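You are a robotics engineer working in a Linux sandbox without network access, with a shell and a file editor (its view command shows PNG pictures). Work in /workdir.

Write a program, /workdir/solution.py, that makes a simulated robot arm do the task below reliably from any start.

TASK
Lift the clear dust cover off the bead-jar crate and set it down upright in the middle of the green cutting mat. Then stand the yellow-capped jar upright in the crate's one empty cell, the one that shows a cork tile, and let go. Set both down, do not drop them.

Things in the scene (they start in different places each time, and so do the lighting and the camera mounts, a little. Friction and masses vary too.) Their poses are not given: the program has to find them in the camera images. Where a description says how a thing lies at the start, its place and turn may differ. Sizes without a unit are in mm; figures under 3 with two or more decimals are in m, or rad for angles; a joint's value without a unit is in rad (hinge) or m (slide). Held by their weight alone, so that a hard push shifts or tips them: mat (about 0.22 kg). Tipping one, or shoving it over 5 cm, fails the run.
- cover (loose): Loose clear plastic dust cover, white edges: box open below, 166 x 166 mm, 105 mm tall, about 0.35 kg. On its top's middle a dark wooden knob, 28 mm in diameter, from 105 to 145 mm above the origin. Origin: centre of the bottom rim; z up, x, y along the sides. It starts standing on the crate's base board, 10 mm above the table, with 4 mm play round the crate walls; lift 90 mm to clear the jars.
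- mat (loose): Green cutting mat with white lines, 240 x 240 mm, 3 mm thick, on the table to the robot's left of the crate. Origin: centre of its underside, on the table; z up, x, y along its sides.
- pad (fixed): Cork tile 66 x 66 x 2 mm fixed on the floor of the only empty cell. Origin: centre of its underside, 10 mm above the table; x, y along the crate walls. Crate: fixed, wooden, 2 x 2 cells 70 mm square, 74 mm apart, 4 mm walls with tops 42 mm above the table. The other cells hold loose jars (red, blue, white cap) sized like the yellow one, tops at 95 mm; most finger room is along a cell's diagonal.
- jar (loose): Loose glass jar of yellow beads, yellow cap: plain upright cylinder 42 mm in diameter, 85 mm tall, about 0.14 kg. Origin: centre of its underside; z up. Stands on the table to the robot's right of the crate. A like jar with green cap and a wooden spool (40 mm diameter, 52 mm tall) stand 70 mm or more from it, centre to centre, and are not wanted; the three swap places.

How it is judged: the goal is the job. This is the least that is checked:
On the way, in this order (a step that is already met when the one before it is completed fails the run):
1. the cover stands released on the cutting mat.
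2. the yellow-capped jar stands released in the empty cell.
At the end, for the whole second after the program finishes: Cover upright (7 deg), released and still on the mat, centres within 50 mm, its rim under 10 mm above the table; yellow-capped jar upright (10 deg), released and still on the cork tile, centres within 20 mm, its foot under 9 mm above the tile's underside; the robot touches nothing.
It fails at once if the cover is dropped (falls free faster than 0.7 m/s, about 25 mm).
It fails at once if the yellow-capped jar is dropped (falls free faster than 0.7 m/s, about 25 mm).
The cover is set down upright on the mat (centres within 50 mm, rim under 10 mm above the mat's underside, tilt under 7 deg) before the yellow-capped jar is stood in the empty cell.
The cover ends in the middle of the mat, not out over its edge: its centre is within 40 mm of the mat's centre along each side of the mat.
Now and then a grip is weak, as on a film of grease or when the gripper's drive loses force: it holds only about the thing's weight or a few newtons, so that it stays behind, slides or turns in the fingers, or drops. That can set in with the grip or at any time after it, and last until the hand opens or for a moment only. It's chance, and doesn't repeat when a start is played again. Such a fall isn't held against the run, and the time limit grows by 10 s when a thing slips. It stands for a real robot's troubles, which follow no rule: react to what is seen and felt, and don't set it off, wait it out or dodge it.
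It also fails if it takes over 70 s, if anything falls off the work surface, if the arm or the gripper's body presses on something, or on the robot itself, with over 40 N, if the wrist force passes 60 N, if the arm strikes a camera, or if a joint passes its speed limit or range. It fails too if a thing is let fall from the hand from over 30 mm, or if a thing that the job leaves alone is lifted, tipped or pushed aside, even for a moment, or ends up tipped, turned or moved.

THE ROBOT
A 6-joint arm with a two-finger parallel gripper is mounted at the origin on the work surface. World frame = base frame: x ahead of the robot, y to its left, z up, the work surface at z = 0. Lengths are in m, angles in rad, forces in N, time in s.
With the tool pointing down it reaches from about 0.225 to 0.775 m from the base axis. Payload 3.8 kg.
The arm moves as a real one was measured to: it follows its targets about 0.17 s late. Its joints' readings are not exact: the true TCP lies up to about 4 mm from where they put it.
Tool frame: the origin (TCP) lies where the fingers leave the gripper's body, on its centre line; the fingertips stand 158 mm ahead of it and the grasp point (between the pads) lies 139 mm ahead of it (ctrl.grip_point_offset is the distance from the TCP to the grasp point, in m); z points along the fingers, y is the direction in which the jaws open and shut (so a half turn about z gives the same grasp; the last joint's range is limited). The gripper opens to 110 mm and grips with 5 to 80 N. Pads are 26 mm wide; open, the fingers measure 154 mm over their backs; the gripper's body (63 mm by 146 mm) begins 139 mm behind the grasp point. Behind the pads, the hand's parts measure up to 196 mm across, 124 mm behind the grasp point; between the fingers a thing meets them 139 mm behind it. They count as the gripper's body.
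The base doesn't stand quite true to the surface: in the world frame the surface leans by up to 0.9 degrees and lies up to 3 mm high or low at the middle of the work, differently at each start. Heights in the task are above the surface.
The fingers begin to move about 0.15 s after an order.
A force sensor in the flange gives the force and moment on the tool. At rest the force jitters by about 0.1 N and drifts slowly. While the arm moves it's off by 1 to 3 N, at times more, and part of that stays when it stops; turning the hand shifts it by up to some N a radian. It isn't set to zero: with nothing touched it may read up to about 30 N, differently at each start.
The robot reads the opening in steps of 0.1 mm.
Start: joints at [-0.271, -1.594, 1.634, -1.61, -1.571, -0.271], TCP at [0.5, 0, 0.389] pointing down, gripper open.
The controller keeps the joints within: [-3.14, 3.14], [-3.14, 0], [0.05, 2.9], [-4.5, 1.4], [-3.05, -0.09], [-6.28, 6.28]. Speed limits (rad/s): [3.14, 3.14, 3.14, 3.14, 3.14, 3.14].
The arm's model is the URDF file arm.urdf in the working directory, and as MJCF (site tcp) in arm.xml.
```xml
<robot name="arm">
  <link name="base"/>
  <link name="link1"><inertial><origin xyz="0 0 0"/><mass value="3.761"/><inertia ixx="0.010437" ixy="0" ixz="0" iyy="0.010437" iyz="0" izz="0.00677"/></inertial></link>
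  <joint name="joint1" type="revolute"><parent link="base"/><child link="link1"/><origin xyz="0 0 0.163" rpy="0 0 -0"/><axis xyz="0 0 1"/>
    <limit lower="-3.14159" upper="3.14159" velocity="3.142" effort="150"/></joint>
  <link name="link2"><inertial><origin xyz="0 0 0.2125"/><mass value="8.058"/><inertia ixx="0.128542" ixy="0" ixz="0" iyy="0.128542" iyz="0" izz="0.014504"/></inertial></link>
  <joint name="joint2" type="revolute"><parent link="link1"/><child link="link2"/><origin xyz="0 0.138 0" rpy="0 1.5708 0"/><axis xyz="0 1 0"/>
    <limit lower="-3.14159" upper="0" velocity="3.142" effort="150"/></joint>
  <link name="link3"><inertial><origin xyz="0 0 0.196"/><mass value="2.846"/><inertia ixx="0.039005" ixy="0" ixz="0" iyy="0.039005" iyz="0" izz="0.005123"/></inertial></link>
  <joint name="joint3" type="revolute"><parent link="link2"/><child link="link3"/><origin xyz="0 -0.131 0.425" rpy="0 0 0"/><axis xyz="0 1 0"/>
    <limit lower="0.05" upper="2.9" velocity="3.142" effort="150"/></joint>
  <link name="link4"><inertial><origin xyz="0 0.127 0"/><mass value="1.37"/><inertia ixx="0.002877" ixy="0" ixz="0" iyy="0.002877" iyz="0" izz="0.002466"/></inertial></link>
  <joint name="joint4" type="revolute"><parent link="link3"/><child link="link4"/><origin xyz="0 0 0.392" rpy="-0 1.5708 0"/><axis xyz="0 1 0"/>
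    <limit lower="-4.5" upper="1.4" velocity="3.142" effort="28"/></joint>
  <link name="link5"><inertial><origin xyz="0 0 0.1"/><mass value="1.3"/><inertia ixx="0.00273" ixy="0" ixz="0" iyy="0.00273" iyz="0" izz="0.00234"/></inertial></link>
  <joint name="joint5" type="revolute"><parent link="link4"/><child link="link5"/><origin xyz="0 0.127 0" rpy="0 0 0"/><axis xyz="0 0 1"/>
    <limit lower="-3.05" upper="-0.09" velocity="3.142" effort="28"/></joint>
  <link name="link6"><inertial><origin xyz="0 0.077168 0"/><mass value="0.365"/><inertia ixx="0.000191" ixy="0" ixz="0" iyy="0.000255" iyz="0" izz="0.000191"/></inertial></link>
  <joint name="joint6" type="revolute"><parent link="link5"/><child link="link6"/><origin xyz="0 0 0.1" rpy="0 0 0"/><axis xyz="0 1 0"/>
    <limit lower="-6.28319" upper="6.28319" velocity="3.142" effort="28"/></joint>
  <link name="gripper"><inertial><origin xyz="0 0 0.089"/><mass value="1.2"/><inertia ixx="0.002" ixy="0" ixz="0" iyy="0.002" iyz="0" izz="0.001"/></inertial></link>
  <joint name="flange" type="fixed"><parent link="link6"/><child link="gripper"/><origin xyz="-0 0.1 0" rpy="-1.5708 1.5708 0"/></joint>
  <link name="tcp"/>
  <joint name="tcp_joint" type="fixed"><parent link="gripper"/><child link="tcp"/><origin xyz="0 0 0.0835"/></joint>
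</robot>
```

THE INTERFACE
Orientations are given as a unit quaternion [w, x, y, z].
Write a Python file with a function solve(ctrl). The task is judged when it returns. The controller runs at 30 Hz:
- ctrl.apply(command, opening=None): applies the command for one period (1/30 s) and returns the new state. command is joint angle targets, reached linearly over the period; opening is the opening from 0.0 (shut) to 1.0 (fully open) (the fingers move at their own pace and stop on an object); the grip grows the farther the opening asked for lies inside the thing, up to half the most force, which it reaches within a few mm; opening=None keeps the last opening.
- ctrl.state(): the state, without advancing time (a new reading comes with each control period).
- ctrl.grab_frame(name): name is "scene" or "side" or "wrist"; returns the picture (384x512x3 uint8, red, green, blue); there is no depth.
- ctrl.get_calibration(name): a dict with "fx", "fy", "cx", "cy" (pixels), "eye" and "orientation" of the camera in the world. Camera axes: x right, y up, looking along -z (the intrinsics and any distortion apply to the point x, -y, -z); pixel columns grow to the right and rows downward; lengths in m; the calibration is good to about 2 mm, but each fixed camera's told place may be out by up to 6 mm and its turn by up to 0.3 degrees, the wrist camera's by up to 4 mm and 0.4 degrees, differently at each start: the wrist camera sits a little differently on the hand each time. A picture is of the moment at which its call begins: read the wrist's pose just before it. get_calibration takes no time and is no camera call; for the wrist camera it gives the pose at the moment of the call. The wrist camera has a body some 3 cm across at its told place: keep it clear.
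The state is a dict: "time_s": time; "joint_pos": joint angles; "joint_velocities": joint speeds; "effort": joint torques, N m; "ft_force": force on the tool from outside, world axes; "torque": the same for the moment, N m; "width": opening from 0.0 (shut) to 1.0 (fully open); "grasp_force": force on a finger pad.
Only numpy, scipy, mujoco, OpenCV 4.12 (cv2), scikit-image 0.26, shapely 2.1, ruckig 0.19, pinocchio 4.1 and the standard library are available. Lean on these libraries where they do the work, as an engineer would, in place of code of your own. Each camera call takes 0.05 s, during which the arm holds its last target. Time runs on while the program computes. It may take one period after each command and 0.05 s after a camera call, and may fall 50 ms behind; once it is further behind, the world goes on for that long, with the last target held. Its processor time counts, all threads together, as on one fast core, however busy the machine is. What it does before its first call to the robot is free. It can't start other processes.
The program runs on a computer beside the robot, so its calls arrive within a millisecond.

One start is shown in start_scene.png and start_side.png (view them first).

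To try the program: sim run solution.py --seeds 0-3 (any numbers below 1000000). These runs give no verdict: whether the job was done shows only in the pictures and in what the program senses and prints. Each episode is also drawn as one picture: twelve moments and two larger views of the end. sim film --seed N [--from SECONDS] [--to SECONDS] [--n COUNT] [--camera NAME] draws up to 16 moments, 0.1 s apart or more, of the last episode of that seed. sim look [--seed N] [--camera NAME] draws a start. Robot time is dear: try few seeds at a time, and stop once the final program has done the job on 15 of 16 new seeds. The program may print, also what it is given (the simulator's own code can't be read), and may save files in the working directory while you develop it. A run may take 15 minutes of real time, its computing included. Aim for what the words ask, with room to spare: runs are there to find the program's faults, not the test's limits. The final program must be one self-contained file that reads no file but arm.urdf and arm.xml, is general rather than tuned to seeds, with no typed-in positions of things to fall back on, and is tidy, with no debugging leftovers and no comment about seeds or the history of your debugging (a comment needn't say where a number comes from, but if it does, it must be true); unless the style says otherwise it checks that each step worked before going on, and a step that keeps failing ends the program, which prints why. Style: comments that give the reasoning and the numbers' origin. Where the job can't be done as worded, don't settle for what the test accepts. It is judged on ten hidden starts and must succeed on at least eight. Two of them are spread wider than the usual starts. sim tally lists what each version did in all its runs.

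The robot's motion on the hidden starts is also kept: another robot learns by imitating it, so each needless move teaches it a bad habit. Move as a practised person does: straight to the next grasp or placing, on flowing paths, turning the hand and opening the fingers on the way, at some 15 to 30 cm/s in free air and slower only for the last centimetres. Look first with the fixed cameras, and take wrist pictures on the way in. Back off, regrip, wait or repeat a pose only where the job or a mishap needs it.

```bash
cd /workdir; ls -la; cat arm.xml; sim --help; nproc
```

View /workdir/start_scene.png

View /workdir/start_side.png

```text
total 544
drwxr-xr-x  3 agent agent   4096 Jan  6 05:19 .
drwxr-xr-x 23 root  root    4096 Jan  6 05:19 ..
-rw-r--r--  1 agent agent   2853 Jan  1  1970 arm.urdf
-rw-r--r--  1 agent agent   1907 Jan  1  1970 arm.xml
drwxr-xr-x  2 agent agent   4096 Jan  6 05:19 pics
-rw-r--r--  1 agent agent 273353 Jan  1  1970 start_scene.png
-rw-r--r--  1 agent agent 259125 Jan  1  1970 start_side.png
<mujoco model="arm">
  <compiler angle="radian" eulerseq="XYZ"/>
  <worldbody>
    <body name="link1" pos="0 0 0.163" euler="0 0 -0">
      <joint name="joint1" axis="0 0 1" range="-3.14159 3.14159" armature="2.93"/>
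      <inertial pos="0 0 0" mass="3.761" fullinertia="0.010437 0.010437 0.00677 0 0 0"/>
      <body name="link2" pos="0 0.138 0" euler="0 1.5708 0">
        <joint name="joint2" axis="0 1 0" range="-3.14159 0" armature="2.94"/>
        <inertial pos="0 0 0.2125" mass="8.058" fullinertia="0.128542 0.128542 0.014504 0 0 0"/>
        <body name="link3" pos="0 -0.131 0.425" euler="0 0 0">
          <joint name="joint3" axis="0 1 0" range="0.05 2.9" armature="2.6"/>
          <inertial pos="0 0 0.196" mass="2.846" fullinertia="0.039005 0.039005 0.005123 0 0 0"/>
          <body name="link4" pos="0 0 0.392" euler="-0 1.5708 0">
            <joint name="joint4" axis="0 1 0" range="-4.5 1.4" armature="0.307"/>
            <inertial pos="0 0.127 0" mass="1.37" fullinertia="0.002877 0.002877 0.002466 0 0 0"/>
            <body name="link5" pos="0 0.127 0" euler="0 0 0">
              <joint name="joint5" axis="0 0 1" range="-3.05 -0.09" armature="0.302"/>
              <inertial pos="0 0 0.1" mass="1.3" fullinertia="0.00273 0.00273 0.00234 0 0 0"/>
              <body name="link6" pos="0 0 0.1" euler="0 0 0">
                <joint name="joint6" axis="0 1 0" range="-6.28319 6.28319" armature="0.292"/>
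                <inertial pos="0 0.077168 0" mass="0.365" fullinertia="0.000191 0.000255 0.000191 0 0 0"/>
                <body name="gripper" pos="-0 0.1 0" euler="-1.5708 1.5708 0">
                  <inertial pos="0 0 0.089" mass="1.2" diaginertia="0.002 0.002 0.001"/>
                  <site name="tcp" pos="0 0 0.0835"/>
                </body>
              </body>
            </body>
          </body>
        </body>
      </body>
    </body>
  </worldbody>
</mujoco>usage: sim [-h] {run,look,film,tally} ...

positional arguments:
  {run,look,film,tally}

options:
  -h, --help            show this help message and exit
4
```

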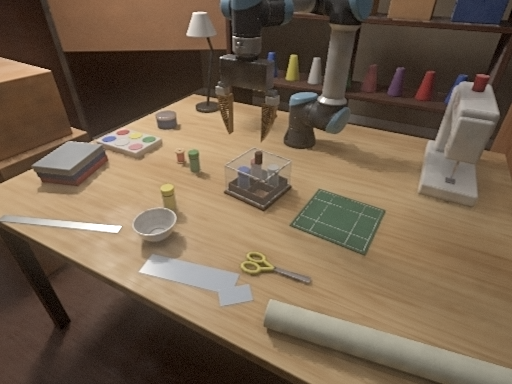

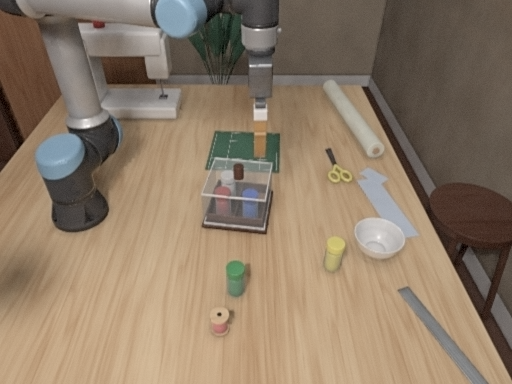

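```bash
cd /workdir; for c in run look film tally; do sim $c --help; done; ls pics; sim look --seed 1; sim look --seed 1 --camera wrist; ls pics; which python python3; python3 -c "import cv2,mujoco,ruckig,pinocchio;print('ok')"
```

```text
usage: sim run [-h] [--seeds SEEDS] [--film] program

positional arguments:
  program

options:
  -h, --help     show this help message and exit
  --seeds SEEDS
  --film
usage: sim look [-h] [--seed SEED] [--camera CAMERA]

options:
  -h, --help       show this help message and exit
  --seed SEED
  --camera CAMERA
usage: sim film [-h] [--seed SEED] [--from START] [--to STOP] [--n N]
                [--camera CAMERA]

options:
  -h, --help       show this help message and exit
  --seed SEED
  --from START
  --to STOP
  --n N
  --camera CAMERA
usage: sim tally [-h] [program]

positional arguments:
  program

options:
  -h, --help  show this help message and exit
picture: /workdir/pics/look_1.png
picture: /workdir/pics/look_2.png
look_1.png
look_2.png
/bin/python
/bin/python3
ok
```

```bash
cd /workdir; mkdir -p d; cat > cap.py <<'E'
import numpy as np, cv2, pickle, os, time
def solve(ctrl):
    s=ctrl.state(); print(s)
    out={}
    for n in ("scene","side","wrist"):
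        c=ctrl.get_calibration(n); print(n,c)
        out[n]=(ctrl.grab_frame(n),c)
    out['s']=s
    k=len([f for f in os.listdir('d') if f.startswith('s')])
    pickle.dump(out,open('d/s%d_%d.pkl'%(time.time()*1000,os.getpid()),'wb'))
E
sim run cap.py --seeds 0-7; ls d
```

View /workdir/pics/look_2.png

```text
seed 0: ran (1.45 s)
  peaks (forces smoothed over 0.04 s; joint_speed as a share of its limit): {'wrist_N': 0.02, 'joint_speed': 0.0}
  printed:
    {'time_s': 0.0, 'joint_pos': array([-0.271296, -1.594296,  1.6338  , -1.610304, -1.5708  , -0.271308]), 'joint_velocities': array([ 0.00047581, -0.00044916, -0.00085489, -0.00080614, -0.00106618,
            0.00014584]), 'effort': array([-2.05148444e-01, -2.32257755e+01, -2.45759237e+01, -2.85824665e+00,
           -2.58233266e-02,  1.21663526e-02]), 'ft_force': array([  4.6027043 ,   8.58849104, -14.36926994]), 'torque': array([ 0.42613326, -0.19670474,  0.02004629]), 'grasp_force': 0.0, 'width': 1.0000180995475114}
    scene {'fx': 318.5629412738232, 'fy': 318.5629412738232, 'cx': 259.0365452590628, 'cy': 187.7569476134871, 'eye': array([1.27469466, 0.43047006, 0.70423372]), 'orientation': array([0.46395137, 0.24050489, 0.37902146, 0.76370757])}
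    side {'fx': 402.1133195176194, 'fy': 402.1133195176194, 'cx': 251.58153220259655, 'cy': 188.91692788943516, 'eye': array([ 0.46583792, -0.86513308,  0.75937711]), 'orientation': array([ 0.90269491,  0.43018029, -0.00656706, -0.00660999])}
    wrist {'fx': 303.3574722944439, 'fy': 303.3574722944439, 'cx': 256.7236763551788, 'cy': 194.16340526816637, 'eye': array([ 0.58474427, -0.01138709,  0.45208122]), 'orientation': array([ 0.70154998, -0.09055909,  0.09024372, -0.70105831])}
seed 1: ran (1.45 s)
  peaks (forces smoothed over 0.04 s; joint_speed as a share of its limit): {'wrist_N': 0.03, 'joint_speed': 0.0}
  printed:
    {'time_s': 0.0, 'joint_pos': array([-0.271296, -1.594296,  1.6338  , -1.610304, -1.5708  , -0.271296]), 'joint_velocities': array([-0.0002736 ,  0.00022017, -0.00017727, -0.00049731,  0.00182659,
            0.00125147]), 'effort': array([ -0.06832982, -22.87010202, -24.59238327,  -2.87792754,
             0.03952118,   0.02833674]), 'ft_force': array([ 1.20771538, -8.37154303, -3.71027195]), 'torque': array([-0.0508586 , -0.05823435,  0.13130642]), 'grasp_force': 0.0, 'width': 1.0000180995475114}
    scene {'fx': 318.5629412738232, 'fy': 318.5629412738232, 'cx': 259.0365452590628, 'cy': 187.7569476134871, 'eye': array([1.28542557, 0.41545975, 0.64956458]), 'orientation': array([0.47261058, 0.25247245, 0.38782359, 0.74999318])}
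    side {'fx': 402.1133195176194, 'fy': 402.1133195176194, 'cx': 251.58153220259655, 'cy': 188.91692788943516, 'eye': array([ 0.47488585, -0.84379255,  0.77921848]), 'orientation': array([ 0.90704222,  0.42020744,  0.00714921, -0.02547568])}
    wrist {'fx': 303.3574722944439, 'fy': 303.3574722944439, 'cx': 256.7236763551788, 'cy': 194.16340526816637, 'eye': array([ 0.58474444, -0.01138581,  0.45208136]), 'orientation': array([ 0.70154999, -0.09055907,  0.09024373, -0.7010583 ])}
seed 2: ran (1.45 s)
  peaks (forces smoothed over 0.04 s; joint_speed as a share of its limit): {'wrist_N': 0.03, 'joint_speed': 0.0}
  printed:
    {'time_s': 0.0, 'joint_pos': array([-0.271296, -1.594296,  1.6338  , -1.610304, -1.5708  , -0.271296]), 'joint_velocities': array([-0.00055086, -0.00055978,  0.00052891,  0.00084257,  0.00035929,
           -0.00085696]), 'effort': array([-2.32677110e-01, -2.33881143e+01, -2.45695713e+01, -2.85290140e+00,
           -3.03972460e-02, -2.19288210e-02]), 'ft_force': array([ -0.34643808,  -3.03889368, -12.38025553]), 'torque': array([-0.16407583,  0.01931566,  0.00138279]), 'grasp_force': 0.0, 'width': 1.0000180995475114}
    scene {'fx': 318.5629412738232, 'fy': 318.5629412738232, 'cx': 259.0365452590628, 'cy': 187.7569476134871, 'eye': array([1.29199903, 0.43534288, 0.68998161]), 'orientation': array([0.46881803, 0.23243433, 0.38806249, 0.75867742])}
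    side {'fx': 402.1133195176194, 'fy': 402.1133195176194, 'cx': 251.58153220259655, 'cy': 188.91692788943516, 'eye': array([ 0.45938713, -0.84877806,  0.79057854]), 'orientation': array([ 0.91023998,  0.41372671, -0.01270203, -0.01149086])}
    wrist {'fx': 303.3574722944439, 'fy': 303.3574722944439, 'cx': 256.7236763551788, 'cy': 194.16340526816637, 'eye': array([ 0.5847436 , -0.01138409,  0.45208154]), 'orientation': array([ 0.70154986, -0.09055911,  0.0902437 , -0.70105842])}
seed 3: ran (1.45 s)
  peaks (forces smoothed over 0.04 s; joint_speed as a share of its limit): {'wrist_N': 0.02, 'joint_speed': 0.0}
  printed:
    {'time_s': 0.0, 'joint_pos': array([-0.271296, -1.594296,  1.6338  , -1.610304, -1.5708  , -0.271296]), 'joint_velocities': array([-0.00056399,  0.00058504, -0.00031276,  0.0012096 , -0.00100519,
           -0.000361  ]), 'effort': array([ 2.49339607e-02, -2.40092747e+01, -2.45283124e+01, -2.78358003e+00,
           -9.32335414e-03, -4.35358346e-03]), 'ft_force': array([4.10972155, 0.11316711, 0.63711307]), 'torque': array([-0.00572985, -0.0461653 , -0.00201277]), 'grasp_force': 0.0, 'width': 1.0000180995475114}
    scene {'fx': 318.5629412738232, 'fy': 318.5629412738232, 'cx': 259.0365452590628, 'cy': 187.7569476134871, 'eye': array([1.28275328, 0.42407008, 0.69687038]), 'orientation': array([0.47245356, 0.23126155, 0.38211435, 0.75979889])}
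    side {'fx': 402.1133195176194, 'fy': 402.1133195176194, 'cx': 251.58153220259655, 'cy': 188.91692788943516, 'eye': array([ 0.43385182, -0.83819452,  0.75817848]), 'orientation': array([ 0.90562894,  0.42371419, -0.01589135, -0.00706888])}
    wrist {'fx': 303.3574722944439, 'fy': 303.3574722944439, 'cx': 256.7236763551788, 'cy': 194.16340526816637, 'eye': array([ 0.58474442, -0.01138612,  0.45208116]), 'orientation': array([ 0.70154996, -0.09055916,  0.09024387, -0.7010583 ])}
seed 4: ran (1.45 s)
  peaks (forces smoothed over 0.04 s; joint_speed as a share of its limit): {'wrist_N': 0.05, 'joint_speed': 0.0}
  printed:
    {'time_s': 0.0, 'joint_pos': array([-0.271296, -1.594296,  1.6338  , -1.610304, -1.5708  , -0.271296]), 'joint_velocities': array([-7.46044874e-05,  3.25203683e-04, -4.37895498e-04, -3.93192101e-04,
           -8.64105241e-04,  1.92106472e-04]), 'effort': array([ 4.71754908e-03, -2.30922782e+01, -2.46023972e+01, -2.86050555e+00,
           -1.64996392e-02, -1.66582414e-02]), 'ft_force': array([-10.37525176,  -0.98574367,  -3.07054299]), 'torque': array([-0.04889189,  0.34192594,  0.07248147]), 'grasp_force': 0.0, 'width': 1.0000180995475114}
    scene {'fx': 318.5629412738232, 'fy': 318.5629412738232, 'cx': 259.0365452590628, 'cy': 187.7569476134871, 'eye': array([1.29663004, 0.45394377, 0.67973567]), 'orientation': array([0.47120743, 0.24617898, 0.39663378, 0.74835895])}
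    side {'fx': 402.1133195176194, 'fy': 402.1133195176194, 'cx': 251.58153220259655, 'cy': 188.91692788943516, 'eye': array([ 0.48786657, -0.86946769,  0.79838303]), 'orientation': array([0.90697059, 0.42096314, 0.00935861, 0.01033431])}
    wrist {'fx': 303.3574722944439, 'fy': 303.3574722944439, 'cx': 256.7236763551788, 'cy': 194.16340526816637, 'eye': array([ 0.5847446 , -0.01138598,  0.45208133]), 'orientation': array([ 0.70154989, -0.09055924,  0.09024378, -0.70105837])}
seed 5: ran (1.45 s)
  peaks (forces smoothed over 0.04 s; joint_speed as a share of its limit): {'wrist_N': 0.03, 'joint_speed': 0.0}
  printed:
    {'time_s': 0.0, 'joint_pos': array([-0.271296, -1.594296,  1.6338  , -1.610304, -1.5708  , -0.271296]), 'joint_velocities': array([ 0.00026227,  0.00120133, -0.00028628, -0.00149273,  0.00053941,
            0.00023639]), 'effort': array([-3.30887987e-01, -2.33169742e+01, -2.46188253e+01, -2.83611610e+00,
           -6.98787816e-02,  1.42005051e-02]), 'ft_force': array([  1.85804028, -10.06274629,  -2.00636787]), 'torque': array([-0.56260881, -0.07200513, -0.17137754]), 'grasp_force': 0.0, 'width': 1.0000180995475114}
    scene {'fx': 318.5629412738232, 'fy': 318.5629412738232, 'cx': 259.0365452590628, 'cy': 187.7569476134871, 'eye': array([1.28102785, 0.41528753, 0.68821048]), 'orientation': array([0.45447807, 0.24565733, 0.38112018, 0.76671348])}
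    side {'fx': 402.1133195176194, 'fy': 402.1133195176194, 'cx': 251.58153220259655, 'cy': 188.91692788943516, 'eye': array([ 0.44845053, -0.85776781,  0.77177721]), 'orientation': array([ 9.01418207e-01,  4.32221338e-01, -7.36475292e-04, -2.50876427e-02])}
    wrist {'fx': 303.3574722944439, 'fy': 303.3574722944439, 'cx': 256.7236763551788, 'cy': 194.16340526816637, 'eye': array([ 0.58474356, -0.01138481,  0.4520813 ]), 'orientation': array([ 0.70154995, -0.09055921,  0.09024379, -0.70105831])}
seed 6: ran (1.45 s)
  peaks (forces smoothed over 0.04 s; joint_speed as a share of its limit): {'wrist_N': 0.03, 'joint_speed': 0.0}
  printed:
    {'time_s': 0.0, 'joint_pos': array([-0.271296, -1.594296,  1.6338  , -1.610304, -1.5708  , -0.271296]), 'joint_velocities': array([-0.00036451,  0.00149293, -0.00012521, -0.00047668,  0.00041965,
            0.00015682]), 'effort': array([-1.65857727e-01, -2.29561048e+01, -2.46082249e+01, -2.84012600e+00,
            2.77070235e-02,  1.35800234e-02]), 'ft_force': array([-4.37668928, 11.51099004,  1.26005994]), 'torque': array([0.37563447, 0.09233151, 0.38552289]), 'grasp_force': 0.0, 'width': 1.0000180995475114}
    scene {'fx': 318.5629412738232, 'fy': 318.5629412738232, 'cx': 259.0365452590628, 'cy': 187.7569476134871, 'eye': array([1.28353572, 0.42874002, 0.68580319]), 'orientation': array([0.46969327, 0.24404047, 0.3839829 , 0.75656435])}
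    side {'fx': 402.1133195176194, 'fy': 402.1133195176194, 'cx': 251.58153220259655, 'cy': 188.91692788943516, 'eye': array([ 0.47411169, -0.86022974,  0.77756009]), 'orientation': array([ 0.9030287 ,  0.42946523, -0.00341057,  0.00933542])}
    wrist {'fx': 303.3574722944439, 'fy': 303.3574722944439, 'cx': 256.7236763551788, 'cy': 194.16340526816637, 'eye': array([ 0.58474455, -0.01138602,  0.45208141]), 'orientation': array([ 0.70154996, -0.09055912,  0.09024372, -0.70105832])}
seed 7: ran (1.45 s)
  peaks (forces smoothed over 0.04 s; joint_speed as a share of its limit): {'wrist_N': 0.02, 'joint_speed': 0.0}
  printed:
    {'time_s': 0.0, 'joint_pos': array([-0.271296, -1.594296,  1.6338  , -1.610304, -1.5708  , -0.271296]), 'joint_velocities': array([-0.00073339, -0.00013293, -0.00062242,  0.00038725,  0.00021776,
           -0.00065917]), 'effort': array([ -0.24403291, -23.53953497, -24.58226708,  -2.77347508,
            -0.06119234,  -0.04238839]), 'ft_force': array([ 2.43534253, -8.06899309,  0.86281382]), 'torque': array([-0.18298854, -0.05061335,  0.09382468]), 'grasp_force': 0.0, 'width': 1.0000180995475114}
    scene {'fx': 318.5629412738232, 'fy': 318.5629412738232, 'cx': 259.0365452590628, 'cy': 187.7569476134871, 'eye': array([1.26407183, 0.41104615, 0.67100875]), 'orientation': array([0.47383872, 0.23560684, 0.3884428 , 0.7543729 ])}
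    side {'fx': 402.1133195176194, 'fy': 402.1133195176194, 'cx': 251.58153220259655, 'cy': 188.91692788943516, 'eye': array([ 0.44172305, -0.87252174,  0.77483992]), 'orientation': array([ 9.03889586e-01,  4.27287733e-01, -5.22036510e-04, -2.02122969e-02])}
    wrist {'fx': 303.3574722944439, 'fy': 303.3574722944439, 'cx': 256.7236763551788, 'cy': 194.16340526816637, 'eye': array([ 0.58474531, -0.01138505,  0.45208168]), 'orientation': array([ 0.70154993, -0.09055912,  0.09024378, -0.70105834])}
8 run
s1799212875099_1055.pkl
s1799212875487_1054.pkl
s1799212875546_1052.pkl
s1799212875785_1053.pkl
s1799212878205_1547.pkl
s1799212878323_1550.pkl
s1799212878696_1553.pkl
s1799212879121_1556.pkl
```

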